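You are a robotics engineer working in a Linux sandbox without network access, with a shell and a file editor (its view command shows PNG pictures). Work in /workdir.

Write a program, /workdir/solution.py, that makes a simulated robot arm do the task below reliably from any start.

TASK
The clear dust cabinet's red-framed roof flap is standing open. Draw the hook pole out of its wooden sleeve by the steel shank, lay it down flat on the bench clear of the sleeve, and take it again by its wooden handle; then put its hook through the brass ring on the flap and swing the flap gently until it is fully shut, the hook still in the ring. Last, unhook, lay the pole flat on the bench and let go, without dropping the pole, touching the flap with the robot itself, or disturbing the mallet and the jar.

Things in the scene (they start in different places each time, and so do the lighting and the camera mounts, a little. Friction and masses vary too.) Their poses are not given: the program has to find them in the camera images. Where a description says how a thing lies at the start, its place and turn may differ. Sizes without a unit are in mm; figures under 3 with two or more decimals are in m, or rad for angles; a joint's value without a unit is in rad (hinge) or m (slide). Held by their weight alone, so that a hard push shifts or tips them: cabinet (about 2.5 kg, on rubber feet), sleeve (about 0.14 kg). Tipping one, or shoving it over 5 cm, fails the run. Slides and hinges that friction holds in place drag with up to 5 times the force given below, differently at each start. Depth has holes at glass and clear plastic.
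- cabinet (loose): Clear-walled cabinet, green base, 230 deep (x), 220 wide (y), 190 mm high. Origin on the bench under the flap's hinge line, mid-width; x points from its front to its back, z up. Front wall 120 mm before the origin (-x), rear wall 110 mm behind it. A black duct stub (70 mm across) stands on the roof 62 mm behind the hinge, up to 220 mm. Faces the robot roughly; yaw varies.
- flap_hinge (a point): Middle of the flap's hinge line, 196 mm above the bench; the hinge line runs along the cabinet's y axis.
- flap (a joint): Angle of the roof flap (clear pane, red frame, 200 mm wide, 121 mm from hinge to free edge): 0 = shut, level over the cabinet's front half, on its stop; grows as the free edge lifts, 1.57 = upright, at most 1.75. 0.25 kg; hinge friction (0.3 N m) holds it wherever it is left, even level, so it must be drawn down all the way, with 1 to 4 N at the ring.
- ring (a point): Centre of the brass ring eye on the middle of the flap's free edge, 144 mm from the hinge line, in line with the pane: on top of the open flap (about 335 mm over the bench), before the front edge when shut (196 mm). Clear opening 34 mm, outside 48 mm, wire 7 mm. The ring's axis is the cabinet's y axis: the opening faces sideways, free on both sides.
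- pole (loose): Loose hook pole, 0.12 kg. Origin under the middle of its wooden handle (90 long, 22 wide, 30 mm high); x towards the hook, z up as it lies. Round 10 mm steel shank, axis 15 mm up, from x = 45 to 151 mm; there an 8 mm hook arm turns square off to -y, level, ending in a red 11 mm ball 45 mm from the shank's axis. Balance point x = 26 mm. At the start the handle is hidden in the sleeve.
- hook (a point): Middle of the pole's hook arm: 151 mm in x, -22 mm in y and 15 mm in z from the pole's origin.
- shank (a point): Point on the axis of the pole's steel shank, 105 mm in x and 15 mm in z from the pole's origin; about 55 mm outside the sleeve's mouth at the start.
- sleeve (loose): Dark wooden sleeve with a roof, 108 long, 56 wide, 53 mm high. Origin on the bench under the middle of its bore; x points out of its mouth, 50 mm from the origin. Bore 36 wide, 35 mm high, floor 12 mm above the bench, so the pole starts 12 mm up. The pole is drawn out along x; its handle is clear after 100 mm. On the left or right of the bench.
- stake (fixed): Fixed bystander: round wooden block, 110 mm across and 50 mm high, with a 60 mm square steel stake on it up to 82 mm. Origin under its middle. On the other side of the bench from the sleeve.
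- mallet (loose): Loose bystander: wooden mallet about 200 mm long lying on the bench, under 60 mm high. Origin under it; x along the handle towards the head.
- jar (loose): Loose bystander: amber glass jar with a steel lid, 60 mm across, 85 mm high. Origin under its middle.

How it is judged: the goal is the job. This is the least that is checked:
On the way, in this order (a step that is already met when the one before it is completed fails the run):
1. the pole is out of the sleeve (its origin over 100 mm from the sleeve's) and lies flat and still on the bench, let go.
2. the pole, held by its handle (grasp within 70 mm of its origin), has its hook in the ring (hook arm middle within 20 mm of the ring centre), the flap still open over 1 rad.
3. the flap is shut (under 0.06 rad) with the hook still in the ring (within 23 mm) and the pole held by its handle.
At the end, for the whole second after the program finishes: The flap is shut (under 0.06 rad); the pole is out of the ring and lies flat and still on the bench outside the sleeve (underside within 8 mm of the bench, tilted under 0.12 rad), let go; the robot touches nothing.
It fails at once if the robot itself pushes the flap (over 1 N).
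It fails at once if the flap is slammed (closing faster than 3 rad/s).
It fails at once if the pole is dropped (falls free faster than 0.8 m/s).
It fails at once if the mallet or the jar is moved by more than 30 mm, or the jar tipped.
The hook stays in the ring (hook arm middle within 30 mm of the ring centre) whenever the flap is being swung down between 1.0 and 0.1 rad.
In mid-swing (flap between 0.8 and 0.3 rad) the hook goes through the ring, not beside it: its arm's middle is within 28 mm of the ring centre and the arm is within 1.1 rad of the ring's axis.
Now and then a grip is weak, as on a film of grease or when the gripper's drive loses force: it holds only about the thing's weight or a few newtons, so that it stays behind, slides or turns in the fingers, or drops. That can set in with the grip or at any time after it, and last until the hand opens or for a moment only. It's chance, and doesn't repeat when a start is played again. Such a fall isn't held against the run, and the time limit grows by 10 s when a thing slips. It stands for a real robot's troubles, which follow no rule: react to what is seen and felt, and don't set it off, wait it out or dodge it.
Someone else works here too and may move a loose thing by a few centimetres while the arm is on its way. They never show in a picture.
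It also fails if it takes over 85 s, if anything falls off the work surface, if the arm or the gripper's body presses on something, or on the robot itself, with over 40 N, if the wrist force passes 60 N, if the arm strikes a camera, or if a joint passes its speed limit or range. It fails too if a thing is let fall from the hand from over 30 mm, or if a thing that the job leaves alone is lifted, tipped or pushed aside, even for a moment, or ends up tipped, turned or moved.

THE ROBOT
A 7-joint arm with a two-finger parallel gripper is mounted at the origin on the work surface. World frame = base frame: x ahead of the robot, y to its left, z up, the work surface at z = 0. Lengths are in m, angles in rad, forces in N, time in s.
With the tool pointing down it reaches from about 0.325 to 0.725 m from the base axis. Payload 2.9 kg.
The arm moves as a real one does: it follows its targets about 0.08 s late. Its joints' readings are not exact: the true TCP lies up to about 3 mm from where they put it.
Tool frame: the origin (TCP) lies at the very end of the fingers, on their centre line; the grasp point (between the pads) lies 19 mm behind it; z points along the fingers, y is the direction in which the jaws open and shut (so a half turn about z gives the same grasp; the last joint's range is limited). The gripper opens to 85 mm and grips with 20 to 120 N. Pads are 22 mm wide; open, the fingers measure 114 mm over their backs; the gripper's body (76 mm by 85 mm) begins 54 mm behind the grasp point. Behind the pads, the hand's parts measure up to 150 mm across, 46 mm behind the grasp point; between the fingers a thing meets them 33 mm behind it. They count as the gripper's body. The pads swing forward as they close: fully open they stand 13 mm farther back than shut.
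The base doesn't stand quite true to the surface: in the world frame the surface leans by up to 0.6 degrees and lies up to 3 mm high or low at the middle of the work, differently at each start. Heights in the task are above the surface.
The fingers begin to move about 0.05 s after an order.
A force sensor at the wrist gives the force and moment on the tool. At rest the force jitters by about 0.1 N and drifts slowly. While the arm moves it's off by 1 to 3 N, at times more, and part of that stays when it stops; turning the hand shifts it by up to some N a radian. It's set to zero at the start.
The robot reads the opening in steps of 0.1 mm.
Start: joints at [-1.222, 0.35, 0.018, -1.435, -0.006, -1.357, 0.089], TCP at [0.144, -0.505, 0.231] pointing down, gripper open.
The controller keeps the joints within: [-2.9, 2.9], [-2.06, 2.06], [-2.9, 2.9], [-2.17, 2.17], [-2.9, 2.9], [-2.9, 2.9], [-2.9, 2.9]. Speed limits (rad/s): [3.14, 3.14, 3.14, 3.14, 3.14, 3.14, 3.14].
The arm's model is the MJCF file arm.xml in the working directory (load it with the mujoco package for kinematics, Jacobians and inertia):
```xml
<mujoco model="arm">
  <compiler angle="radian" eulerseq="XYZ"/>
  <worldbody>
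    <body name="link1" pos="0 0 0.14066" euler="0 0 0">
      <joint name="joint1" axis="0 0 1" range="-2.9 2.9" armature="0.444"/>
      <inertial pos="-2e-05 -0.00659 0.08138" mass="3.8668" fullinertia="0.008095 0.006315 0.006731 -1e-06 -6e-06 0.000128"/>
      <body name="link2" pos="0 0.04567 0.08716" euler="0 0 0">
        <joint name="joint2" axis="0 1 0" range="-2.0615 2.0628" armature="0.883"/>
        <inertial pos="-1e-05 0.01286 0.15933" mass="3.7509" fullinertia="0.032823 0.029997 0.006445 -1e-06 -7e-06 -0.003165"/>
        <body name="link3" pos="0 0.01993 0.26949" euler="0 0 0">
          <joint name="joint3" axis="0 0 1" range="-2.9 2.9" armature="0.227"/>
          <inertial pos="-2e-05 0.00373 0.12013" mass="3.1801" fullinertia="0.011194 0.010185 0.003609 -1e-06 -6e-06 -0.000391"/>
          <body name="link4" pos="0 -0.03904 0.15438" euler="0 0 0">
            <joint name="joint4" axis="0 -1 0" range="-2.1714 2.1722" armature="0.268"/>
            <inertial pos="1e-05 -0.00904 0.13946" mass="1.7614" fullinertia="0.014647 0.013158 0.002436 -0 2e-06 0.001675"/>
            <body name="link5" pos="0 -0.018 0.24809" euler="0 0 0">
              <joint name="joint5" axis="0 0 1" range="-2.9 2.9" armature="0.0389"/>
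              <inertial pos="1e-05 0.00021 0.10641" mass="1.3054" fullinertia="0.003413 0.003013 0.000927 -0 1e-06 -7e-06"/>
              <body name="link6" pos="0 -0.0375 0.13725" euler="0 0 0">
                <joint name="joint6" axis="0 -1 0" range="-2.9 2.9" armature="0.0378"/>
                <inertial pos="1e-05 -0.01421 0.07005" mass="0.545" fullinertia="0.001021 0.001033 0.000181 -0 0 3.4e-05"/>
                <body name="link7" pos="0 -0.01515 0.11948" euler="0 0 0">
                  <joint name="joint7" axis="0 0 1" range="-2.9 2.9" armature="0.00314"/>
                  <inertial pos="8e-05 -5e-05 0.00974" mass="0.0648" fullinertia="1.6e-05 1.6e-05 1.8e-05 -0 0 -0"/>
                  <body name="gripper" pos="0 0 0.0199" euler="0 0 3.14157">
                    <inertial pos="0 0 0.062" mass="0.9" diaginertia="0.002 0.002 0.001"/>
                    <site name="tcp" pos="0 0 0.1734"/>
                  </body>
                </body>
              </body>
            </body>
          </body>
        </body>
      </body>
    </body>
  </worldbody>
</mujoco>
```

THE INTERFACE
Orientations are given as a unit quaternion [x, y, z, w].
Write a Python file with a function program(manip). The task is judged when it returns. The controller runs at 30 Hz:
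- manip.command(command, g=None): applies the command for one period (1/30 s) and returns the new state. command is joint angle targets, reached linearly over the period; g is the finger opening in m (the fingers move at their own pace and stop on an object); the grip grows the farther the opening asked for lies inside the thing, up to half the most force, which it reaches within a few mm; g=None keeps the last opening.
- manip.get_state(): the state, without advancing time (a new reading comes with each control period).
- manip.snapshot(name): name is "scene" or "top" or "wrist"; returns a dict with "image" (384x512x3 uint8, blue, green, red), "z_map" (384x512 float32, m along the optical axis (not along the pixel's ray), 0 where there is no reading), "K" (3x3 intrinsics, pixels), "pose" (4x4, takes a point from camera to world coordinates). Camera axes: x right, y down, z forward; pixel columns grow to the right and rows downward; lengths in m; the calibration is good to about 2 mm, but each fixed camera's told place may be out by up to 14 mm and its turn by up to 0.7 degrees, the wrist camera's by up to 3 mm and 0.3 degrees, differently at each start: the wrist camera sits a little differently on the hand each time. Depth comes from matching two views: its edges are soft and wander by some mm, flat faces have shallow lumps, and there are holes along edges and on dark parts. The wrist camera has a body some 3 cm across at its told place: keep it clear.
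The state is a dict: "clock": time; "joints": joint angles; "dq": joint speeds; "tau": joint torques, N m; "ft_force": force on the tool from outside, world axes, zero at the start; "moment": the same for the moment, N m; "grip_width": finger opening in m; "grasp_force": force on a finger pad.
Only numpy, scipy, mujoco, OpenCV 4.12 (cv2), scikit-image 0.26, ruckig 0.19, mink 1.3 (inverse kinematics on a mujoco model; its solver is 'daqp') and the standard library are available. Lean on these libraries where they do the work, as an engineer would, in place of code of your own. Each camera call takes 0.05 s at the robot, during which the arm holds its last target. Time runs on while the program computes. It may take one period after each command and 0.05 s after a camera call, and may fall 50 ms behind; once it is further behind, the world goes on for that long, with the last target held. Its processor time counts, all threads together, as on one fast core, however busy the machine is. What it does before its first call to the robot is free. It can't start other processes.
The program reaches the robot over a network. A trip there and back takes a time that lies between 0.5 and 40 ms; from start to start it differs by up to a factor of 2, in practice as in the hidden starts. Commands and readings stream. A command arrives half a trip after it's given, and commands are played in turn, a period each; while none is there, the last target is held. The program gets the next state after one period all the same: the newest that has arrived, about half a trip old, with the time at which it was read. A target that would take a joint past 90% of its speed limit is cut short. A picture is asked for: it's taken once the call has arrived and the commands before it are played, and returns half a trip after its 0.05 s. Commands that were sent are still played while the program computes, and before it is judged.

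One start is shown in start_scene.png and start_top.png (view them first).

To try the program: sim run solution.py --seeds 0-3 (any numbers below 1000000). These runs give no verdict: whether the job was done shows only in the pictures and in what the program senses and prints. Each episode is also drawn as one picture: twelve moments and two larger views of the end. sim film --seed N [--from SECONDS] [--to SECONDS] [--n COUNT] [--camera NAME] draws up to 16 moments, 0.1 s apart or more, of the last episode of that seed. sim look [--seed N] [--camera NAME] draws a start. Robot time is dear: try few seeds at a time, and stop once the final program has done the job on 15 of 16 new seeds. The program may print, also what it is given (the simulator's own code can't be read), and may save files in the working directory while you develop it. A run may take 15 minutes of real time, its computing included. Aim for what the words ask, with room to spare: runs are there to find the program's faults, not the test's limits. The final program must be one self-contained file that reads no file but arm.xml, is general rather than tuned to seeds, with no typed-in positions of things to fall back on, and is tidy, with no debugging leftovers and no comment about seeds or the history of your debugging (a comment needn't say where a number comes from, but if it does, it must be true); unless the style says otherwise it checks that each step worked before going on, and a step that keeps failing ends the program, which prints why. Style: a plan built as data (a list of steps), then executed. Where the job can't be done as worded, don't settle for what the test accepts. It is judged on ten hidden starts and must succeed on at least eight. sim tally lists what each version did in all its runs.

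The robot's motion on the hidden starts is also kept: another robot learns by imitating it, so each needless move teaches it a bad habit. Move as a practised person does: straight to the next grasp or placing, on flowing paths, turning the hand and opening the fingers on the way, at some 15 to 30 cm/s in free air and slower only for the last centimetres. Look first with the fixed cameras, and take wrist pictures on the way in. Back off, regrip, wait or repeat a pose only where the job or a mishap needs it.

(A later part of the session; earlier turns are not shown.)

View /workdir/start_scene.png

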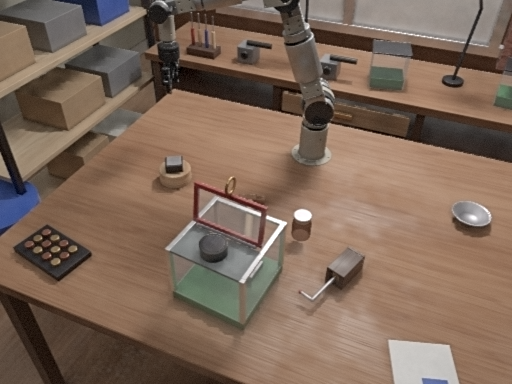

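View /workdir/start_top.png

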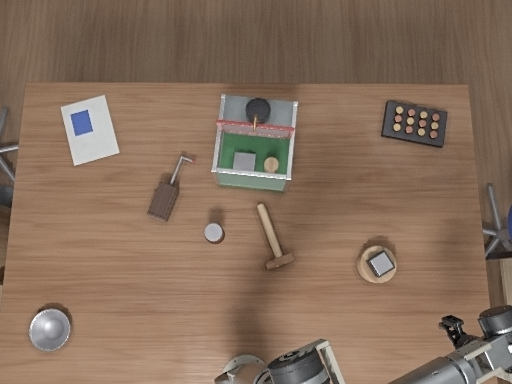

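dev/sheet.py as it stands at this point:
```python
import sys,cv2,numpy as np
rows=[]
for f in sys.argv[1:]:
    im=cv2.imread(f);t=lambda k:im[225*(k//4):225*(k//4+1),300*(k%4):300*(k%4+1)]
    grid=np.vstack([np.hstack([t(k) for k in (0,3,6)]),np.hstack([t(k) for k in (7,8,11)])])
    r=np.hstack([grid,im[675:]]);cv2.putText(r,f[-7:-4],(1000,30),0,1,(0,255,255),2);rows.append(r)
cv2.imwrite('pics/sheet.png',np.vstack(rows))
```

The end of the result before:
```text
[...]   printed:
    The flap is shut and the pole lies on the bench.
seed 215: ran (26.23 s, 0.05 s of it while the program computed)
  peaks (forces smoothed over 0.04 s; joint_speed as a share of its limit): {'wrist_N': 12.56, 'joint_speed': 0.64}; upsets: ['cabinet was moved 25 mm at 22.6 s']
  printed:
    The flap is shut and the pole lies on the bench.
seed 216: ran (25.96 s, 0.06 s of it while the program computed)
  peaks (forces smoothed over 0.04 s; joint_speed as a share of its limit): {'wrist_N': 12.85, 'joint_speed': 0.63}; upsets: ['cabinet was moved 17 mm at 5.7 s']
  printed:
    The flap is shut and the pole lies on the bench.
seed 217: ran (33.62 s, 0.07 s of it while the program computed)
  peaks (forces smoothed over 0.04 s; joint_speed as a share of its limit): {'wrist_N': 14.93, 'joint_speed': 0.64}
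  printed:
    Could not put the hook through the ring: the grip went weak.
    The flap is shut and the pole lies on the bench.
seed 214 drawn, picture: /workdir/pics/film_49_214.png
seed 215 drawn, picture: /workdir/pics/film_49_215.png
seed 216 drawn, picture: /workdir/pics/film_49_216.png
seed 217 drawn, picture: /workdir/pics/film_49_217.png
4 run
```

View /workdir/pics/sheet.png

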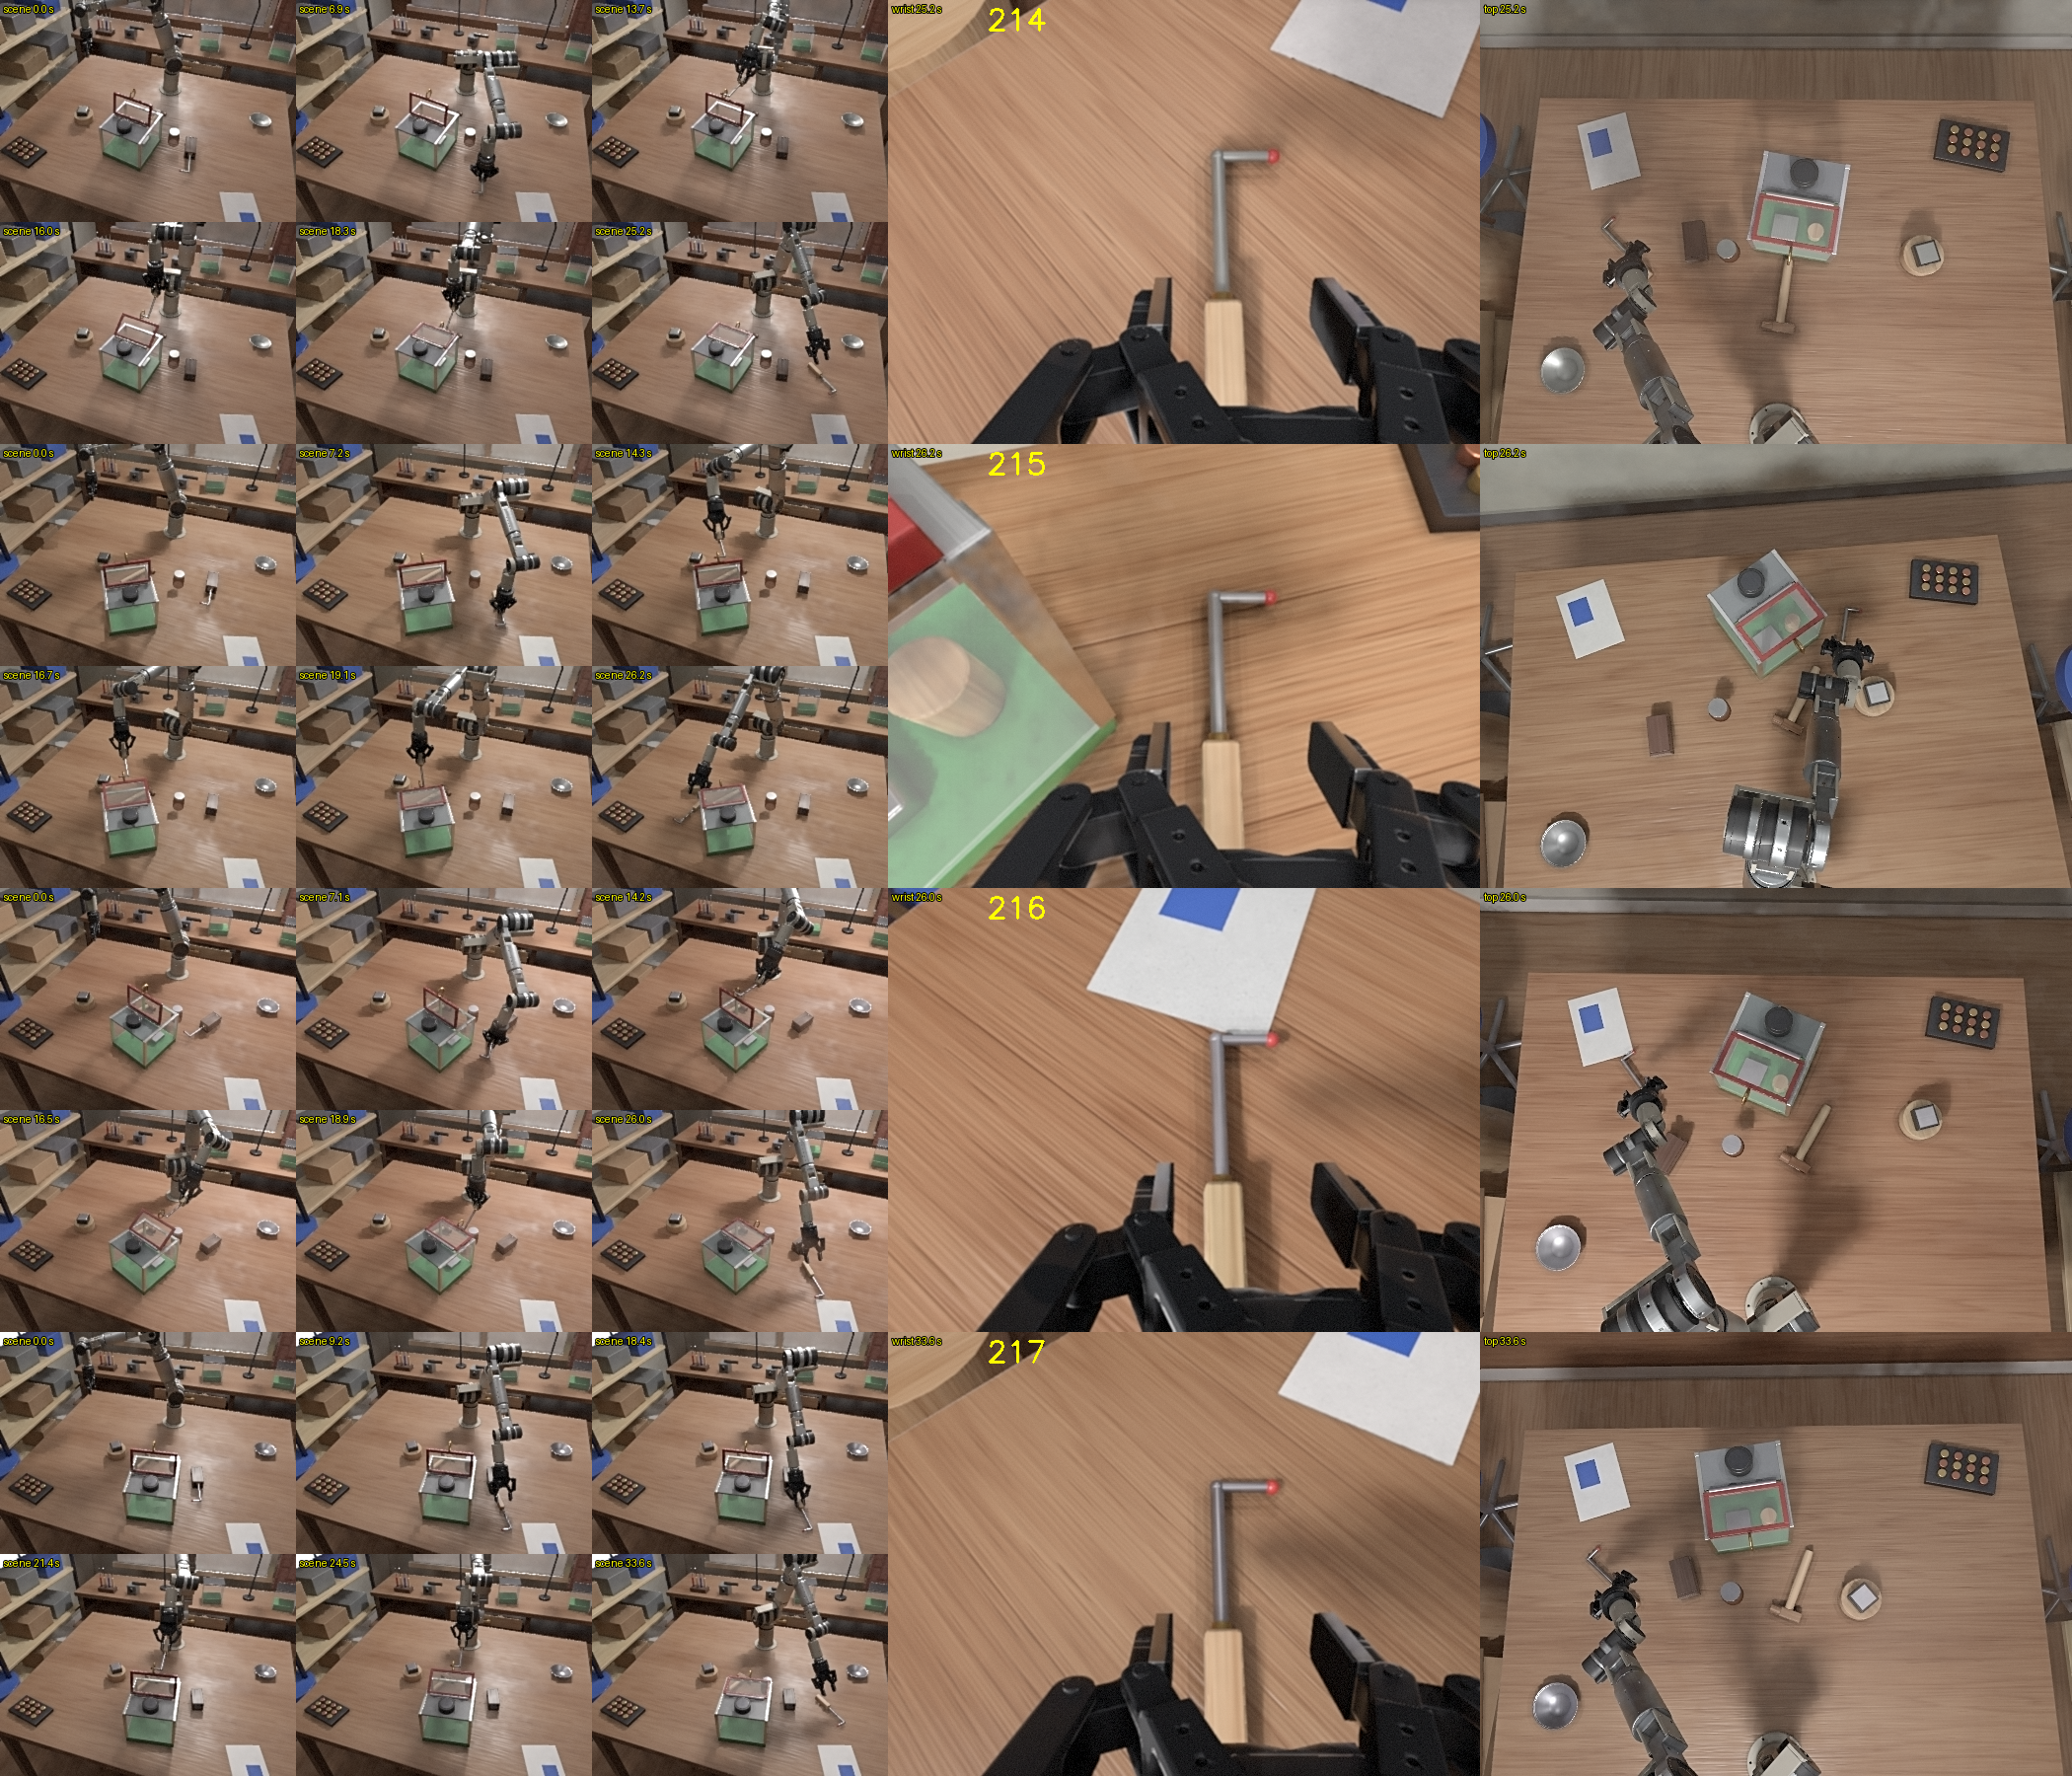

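```bash
cd /workdir && sim film --seed 217 --from 10.5 --to 19 --n 16 --camera scene | tee /tmp/x.txt; cp $(grep -o "/workdir/pics/.*png" /tmp/x.txt) pics/m3.png; sim run solution.py --seeds 218-221 2>&1 | tee /tmp/g3.txt; python dev/sheet.py $(grep -o "/workdir/pics/film.*png" /tmp/g3.txt)
```

View /workdir/pics/m3.png

View /workdir/pics/sheet.png

```text
picture: /workdir/pics/part_3_217.png
seed 218: ran (35.5 s, 0.06 s of it while the program computed)
  peaks (forces smoothed over 0.04 s; joint_speed as a share of its limit): {'wrist_N': 12.06, 'joint_speed': 0.65}; upsets: ['cabinet was moved 30 mm at 3.6 s']
  printed:
    Could not swing the flap shut: the pole is slipping in the fingers.
    The flap is shut and the pole lies on the bench.
seed 219: ran (28.94 s, 0.05 s of it while the program computed)
  peaks (forces smoothed over 0.04 s; joint_speed as a share of its limit): {'wrist_N': 12.41, 'joint_speed': 0.64}; upsets: ['cabinet was moved 19 mm at 3.0 s']
  printed:
    Could not put the hook through the ring: the grip went weak.
    Could not lay the pole down to regrip: the pole slipped out of the fingers.
    The flap is shut and the pole lies on the bench.
seed 220: ran (24.82 s, 0.08 s of it while the program computed)
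  peaks (forces smoothed over 0.04 s; joint_speed as a share of its limit): {'wrist_N': 12.8, 'joint_speed': 0.63}
  printed:
    The flap is shut and the pole lies on the bench.
seed 221: ran (22.46 s, 0.06 s of it while the program computed)
  peaks (forces smoothed over 0.04 s; joint_speed as a share of its limit): {'wrist_N': 11.14, 'joint_speed': 0.63}; upsets: ['cabinet was moved 17 mm at 5.6 s']
  printed:
    The flap is shut and the pole lies on the bench.
seed 218 drawn, picture: /workdir/pics/film_53_218.png
seed 219 drawn, picture: /workdir/pics/film_53_219.png
seed 220 drawn, picture: /workdir/pics/film_53_220.png
seed 221 drawn, picture: /workdir/pics/film_53_221.png
4 run
```

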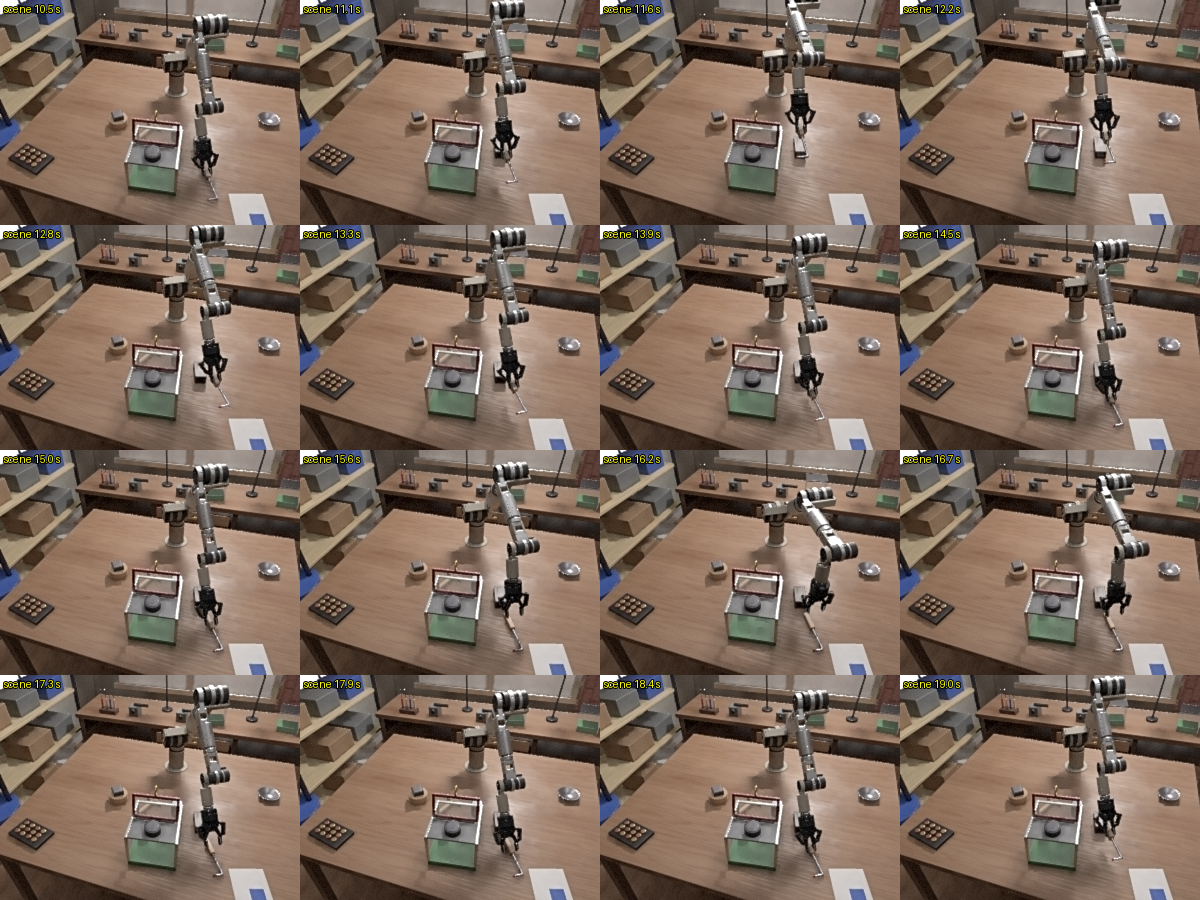

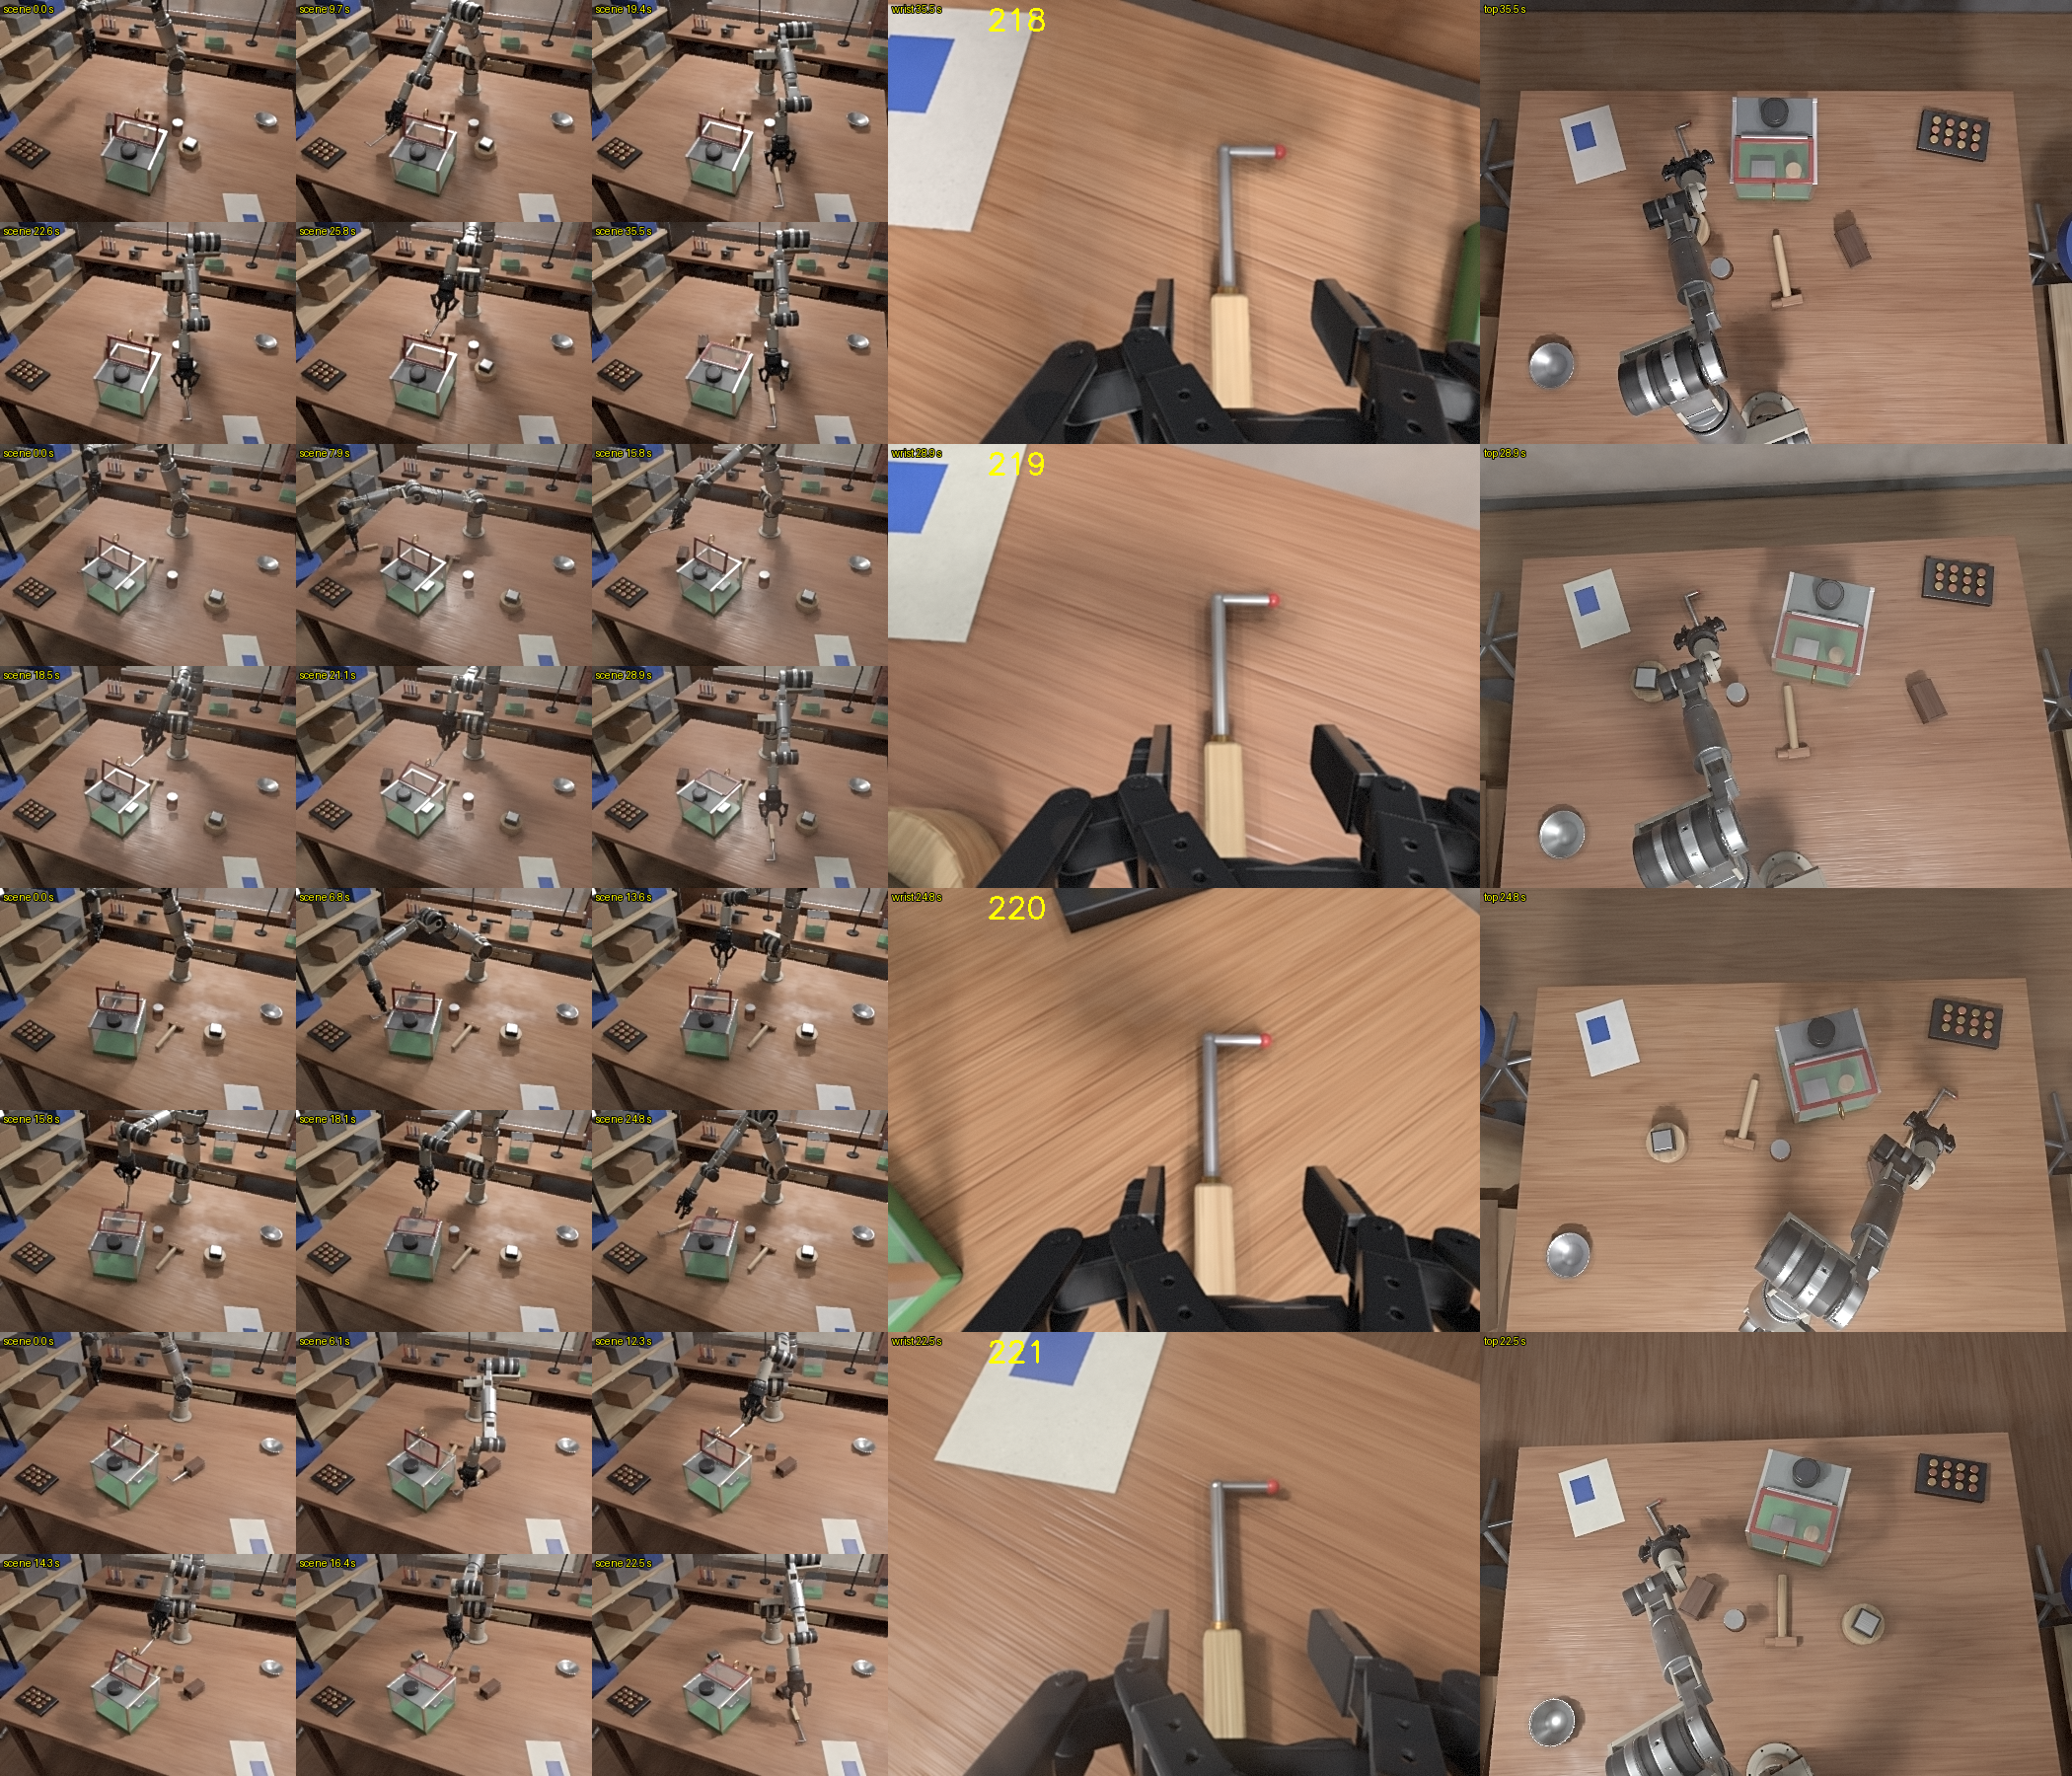

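```bash
cd /workdir && sim film --seed 218 --from 12.4 --to 15.4 --n 16 --camera wrist | tee /tmp/x.txt; cp $(grep -o "/workdir/pics/.*png" /tmp/x.txt) pics/m3.png; sim film --seed 219 --from 9.6 --to 12.6 --n 16 --camera wrist | tee /tmp/x.txt; cp $(grep -o "/workdir/pics/.*png" /tmp/x.txt) pics/m4.png
```

View /workdir/pics/m3.png

View /workdir/pics/m4.png

```text
picture: /workdir/pics/part_4_218.png
picture: /workdir/pics/part_5_219.png
```

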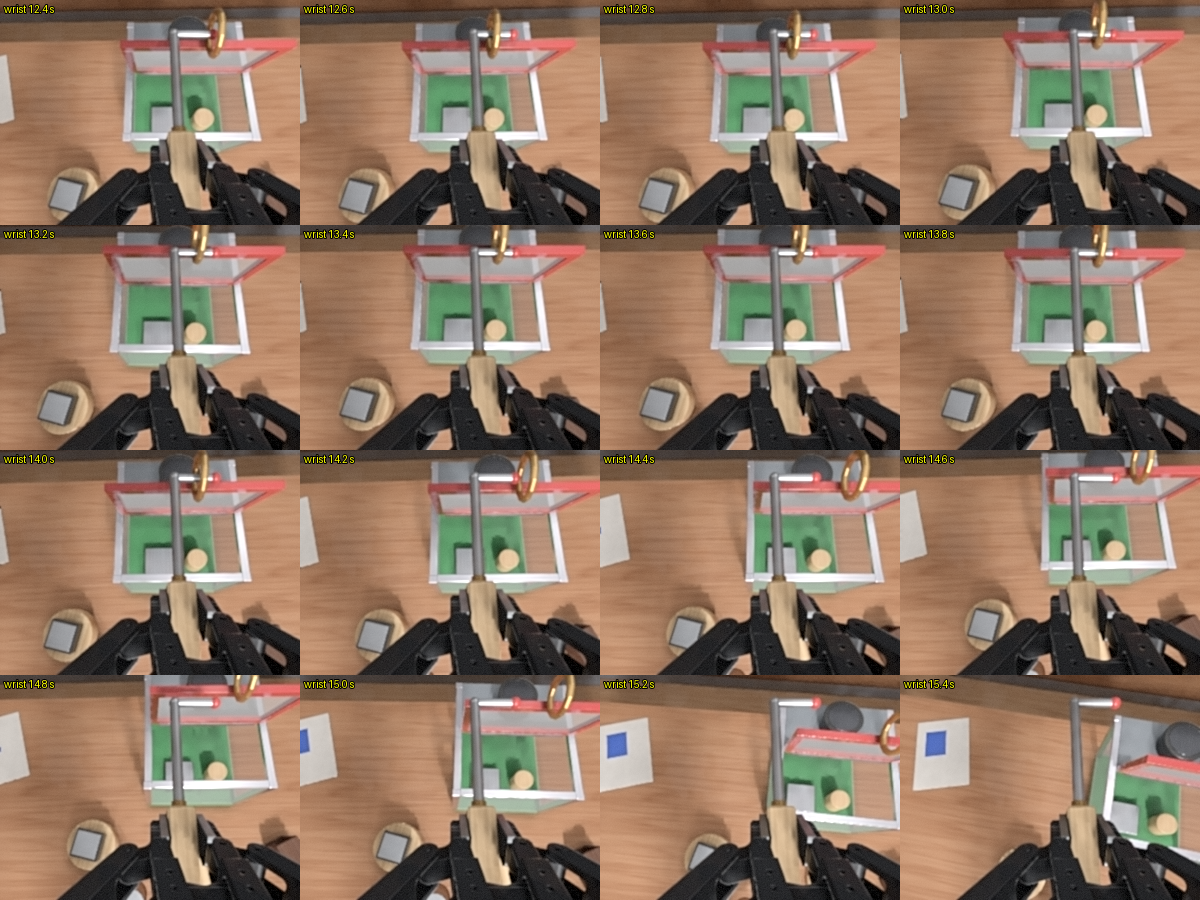

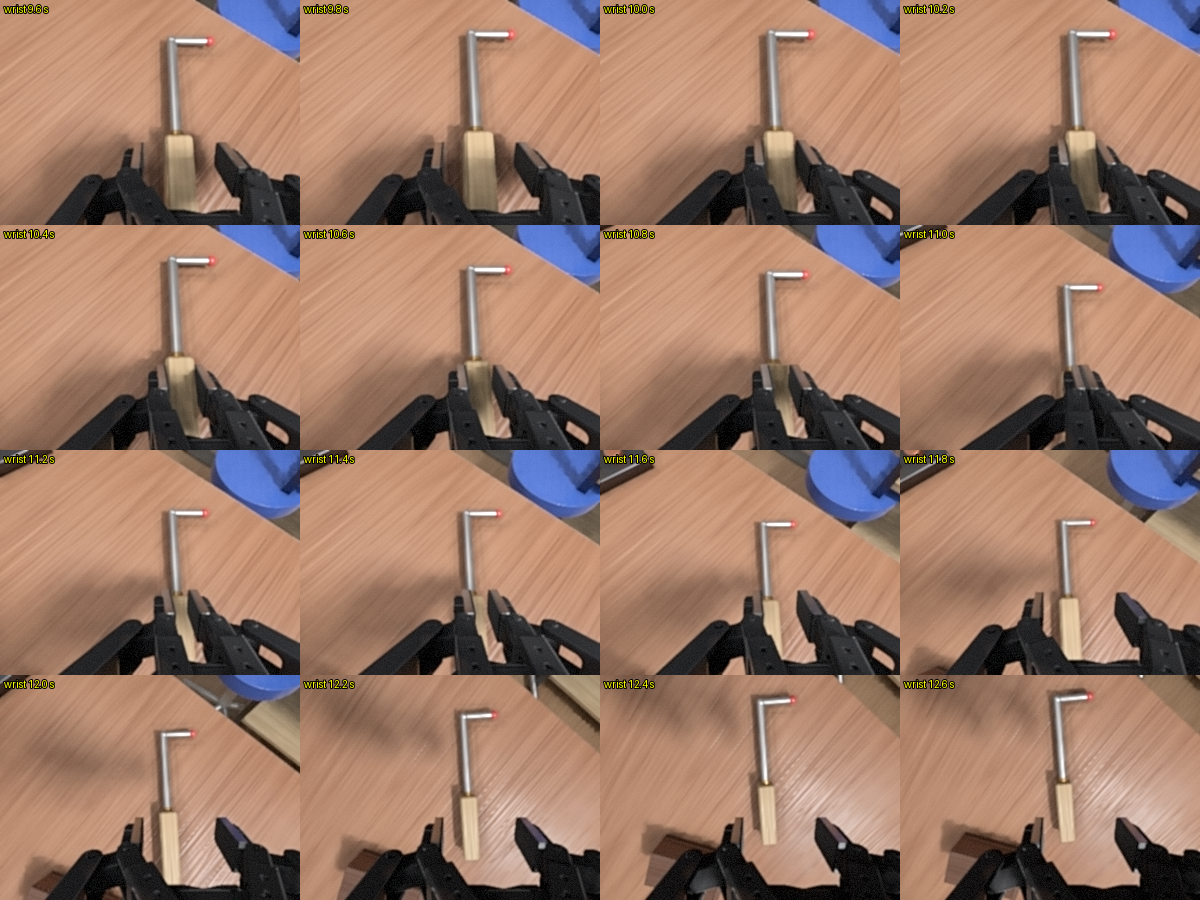

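```bash
cd /workdir && sim run solution.py --seeds 222-225 2>&1 | tee /tmp/g4.txt; python dev/sheet.py $(grep -o "/workdir/pics/film.*png" /tmp/g4.txt)
```

View /workdir/pics/sheet.png

```text
seed 222: ran (24.37 s, 0.05 s of it while the program computed)
  peaks (forces smoothed over 0.04 s; joint_speed as a share of its limit): {'wrist_N': 11.56, 'joint_speed': 0.64}
  printed:
    The flap is shut and the pole lies on the bench.
seed 223: ran (22.06 s, 0.11 s of it while the program computed)
  peaks (forces smoothed over 0.04 s; joint_speed as a share of its limit): {'wrist_N': 8.71, 'joint_speed': 0.64}
  printed:
    The flap is shut and the pole lies on the bench.
seed 224: ran (24.37 s, 0.11 s of it while the program computed)
  peaks (forces smoothed over 0.04 s; joint_speed as a share of its limit): {'wrist_N': 11.19, 'joint_speed': 0.63}
  printed:
    The flap is shut and the pole lies on the bench.
seed 225: ran (23.84 s)
  peaks (forces smoothed over 0.04 s; joint_speed as a share of its limit): {'wrist_N': 12.02, 'joint_speed': 0.64}
  printed:
    The flap is shut and the pole lies on the bench.
seed 222 drawn, picture: /workdir/pics/film_57_222.png
seed 223 drawn, picture: /workdir/pics/film_57_223.png
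seed 224 drawn, picture: /workdir/pics/film_57_224.png
seed 225 drawn, picture: /workdir/pics/film_57_225.png
4 run
```

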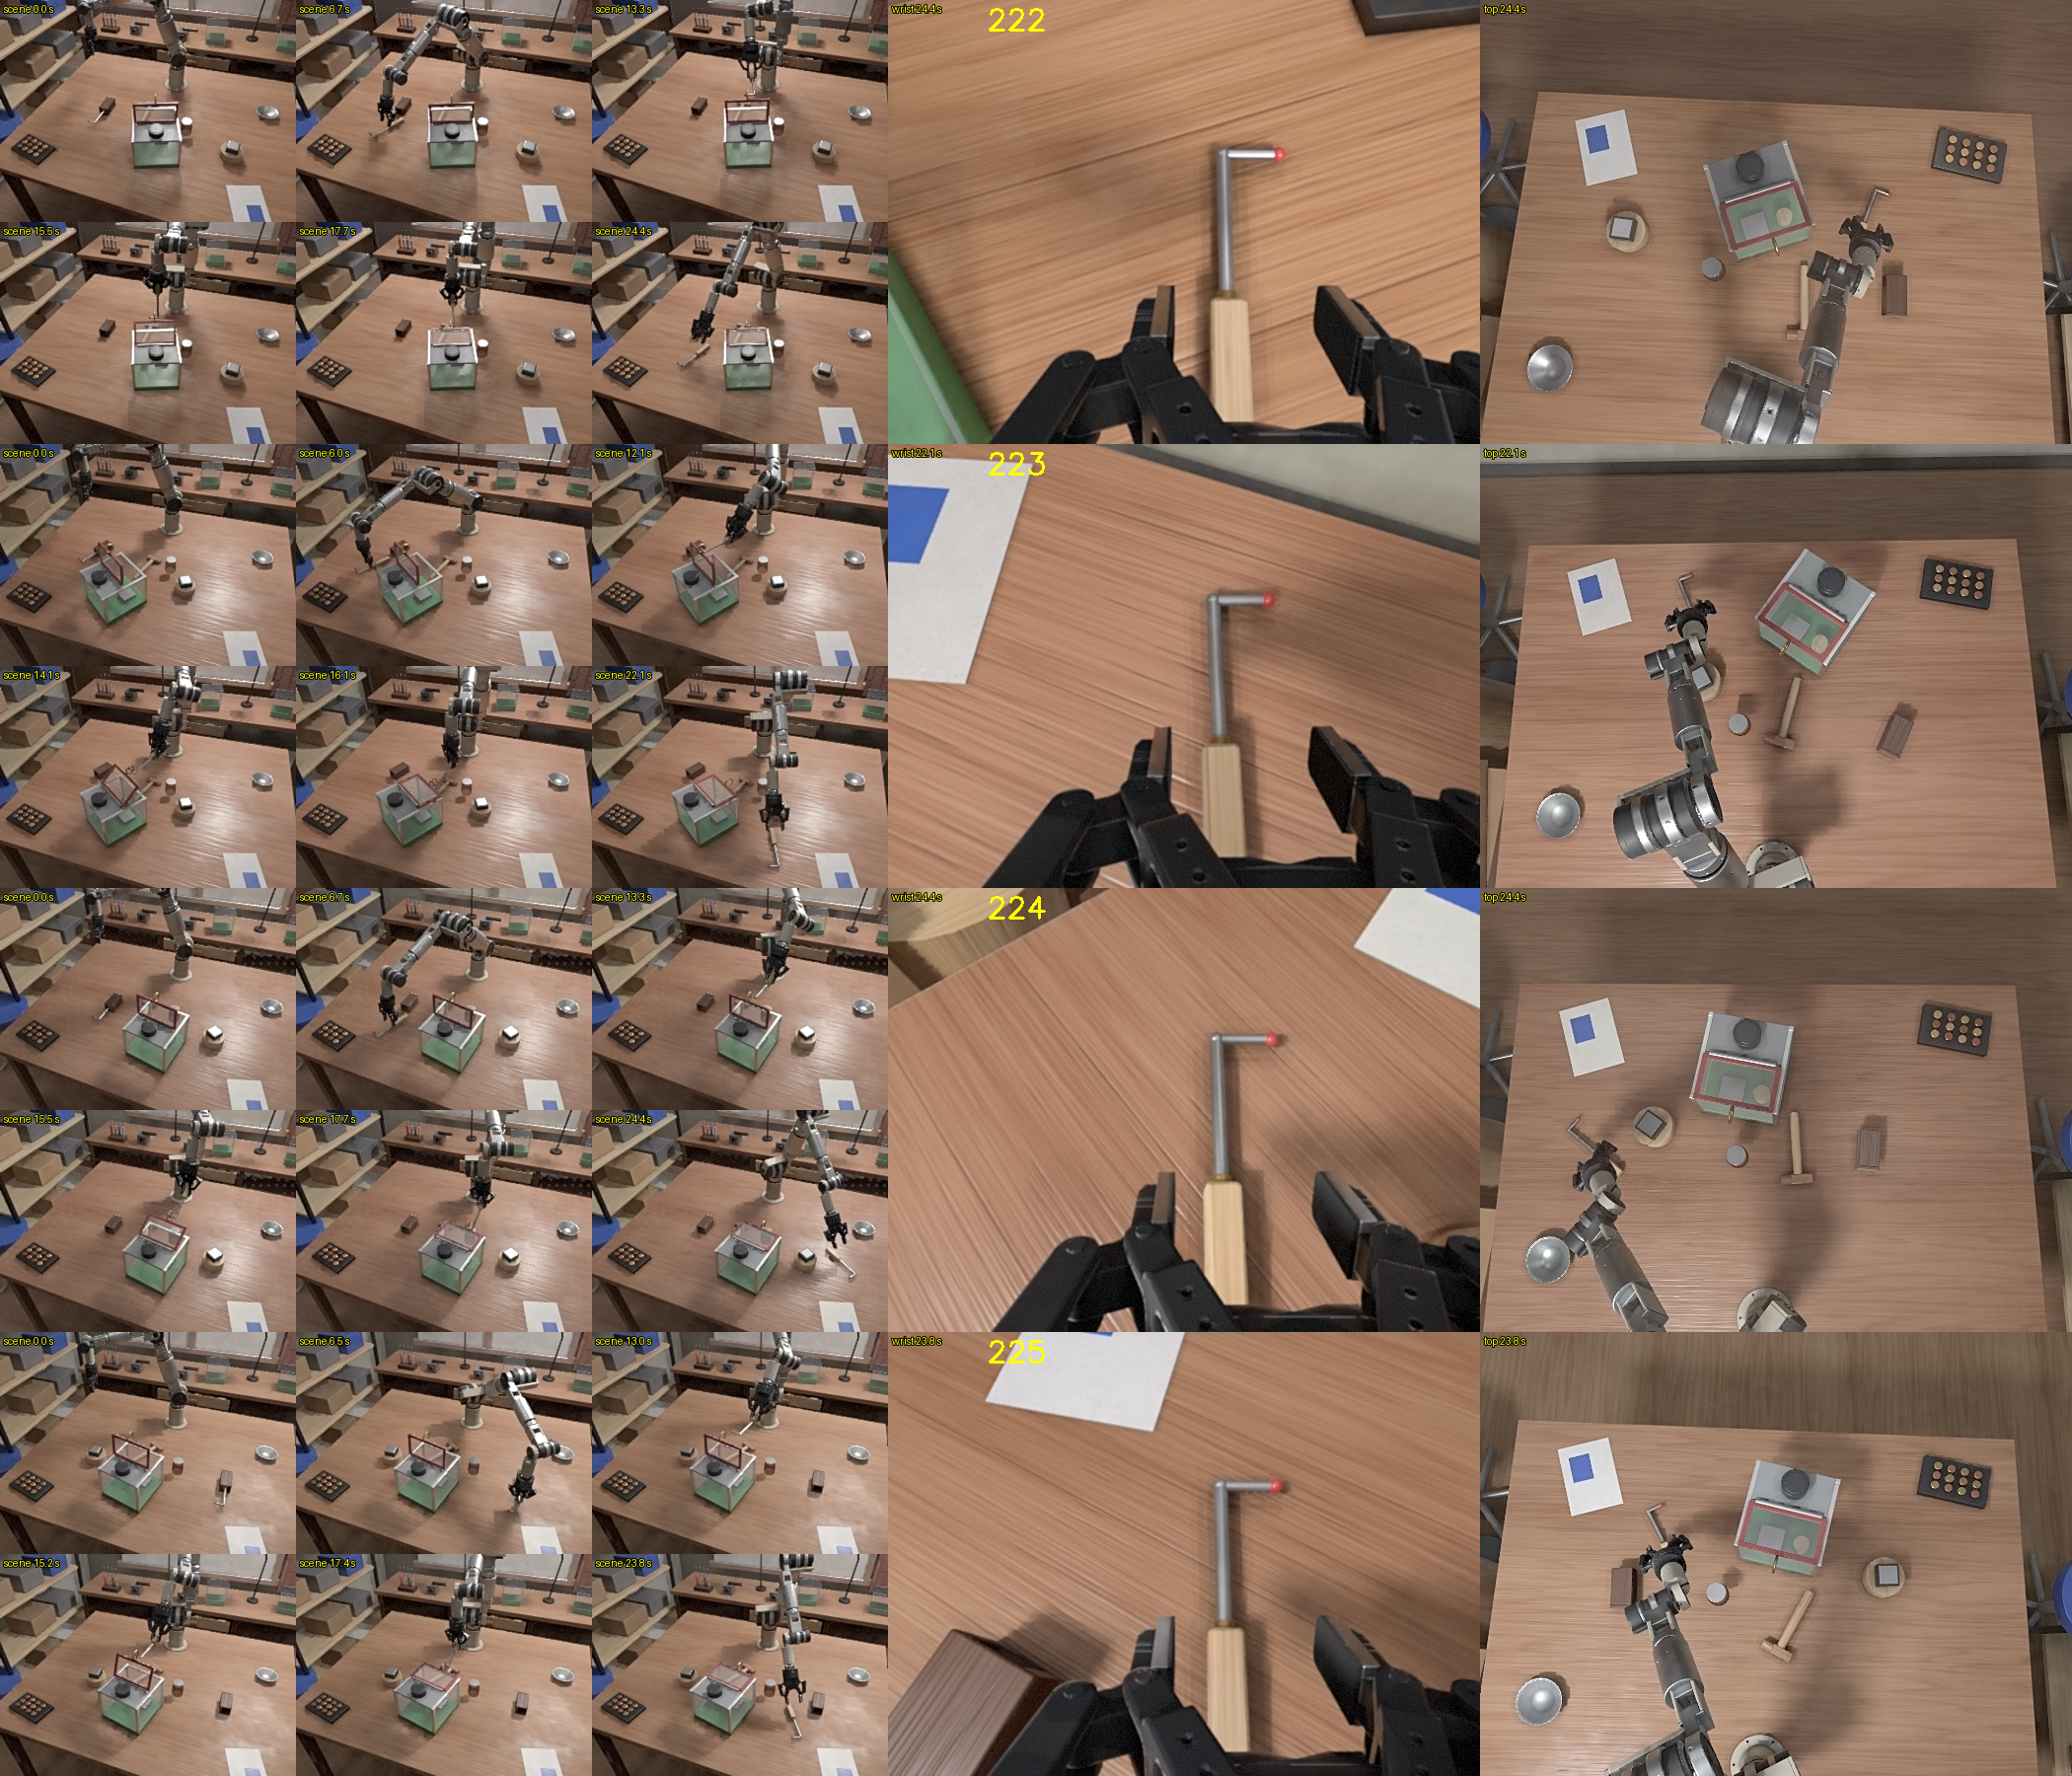

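```bash
cd /workdir && md5sum solution.py; sim tally | tail -40; python dev/mock.py slip2 0-119 q | tail -1
```

```text
9016c44eb5e94386fb236d4ddfcc4110  solution.py
version 1, dev/grab.py: 8 runs, on seeds 0-7; peak wrist force 1 N, highest fall 0 mm, largest shift of a thing to be left alone 0 mm
version 2, dev/p1.py: 2 runs, on seeds 0-1; peak wrist force 3 N, highest fall 0 mm, largest shift of a thing to be left alone 0 mm
version 3, dev/grab.py: 5 runs, on seeds 11,14,17,23-24; peak wrist force 0 N, highest fall 0 mm, largest shift of a thing to be left alone 0 mm
version 4, dev/logged.py: 1 runs, on seeds 1; peak wrist force 15 N, highest fall 0 mm, largest shift of a thing to be left alone 0 mm
version 5, dev/logged.py: 2 runs, on seeds 0,23; peak wrist force 12 N, highest fall 1 mm, largest shift of a thing to be left alone 0 mm
version 6, dev/logged.py: 8 runs, on seeds 100-107; peak wrist force 16 N, highest fall 1 mm, largest shift of a thing to be left alone 0 mm
version 7, dev/logged.py: 3 runs, on seeds 110-112; peak wrist force 11 N, highest fall 0 mm, largest shift of a thing to be left alone 0 mm
version 8, solution.py: 8 runs, on seeds 200-207; peak wrist force 32 N, highest fall 1 mm, largest shift of a thing to be left alone 0 mm
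version 9, dev/logged.py: 2 runs, on seeds 204,207; peak wrist force 10 N, highest fall 0 mm, largest shift of a thing to be left alone 0 mm
version 10, dev/logged.py: 2 runs, on seeds 112,204; peak wrist force 12 N, highest fall 0 mm, largest shift of a thing to be left alone 0 mm
version 11, solution.py as it stands: 16 runs, on seeds 210-225; peak wrist force 16 N, highest fall 0 mm, largest shift of a thing to be left alone 0 mm
110 of 120
```

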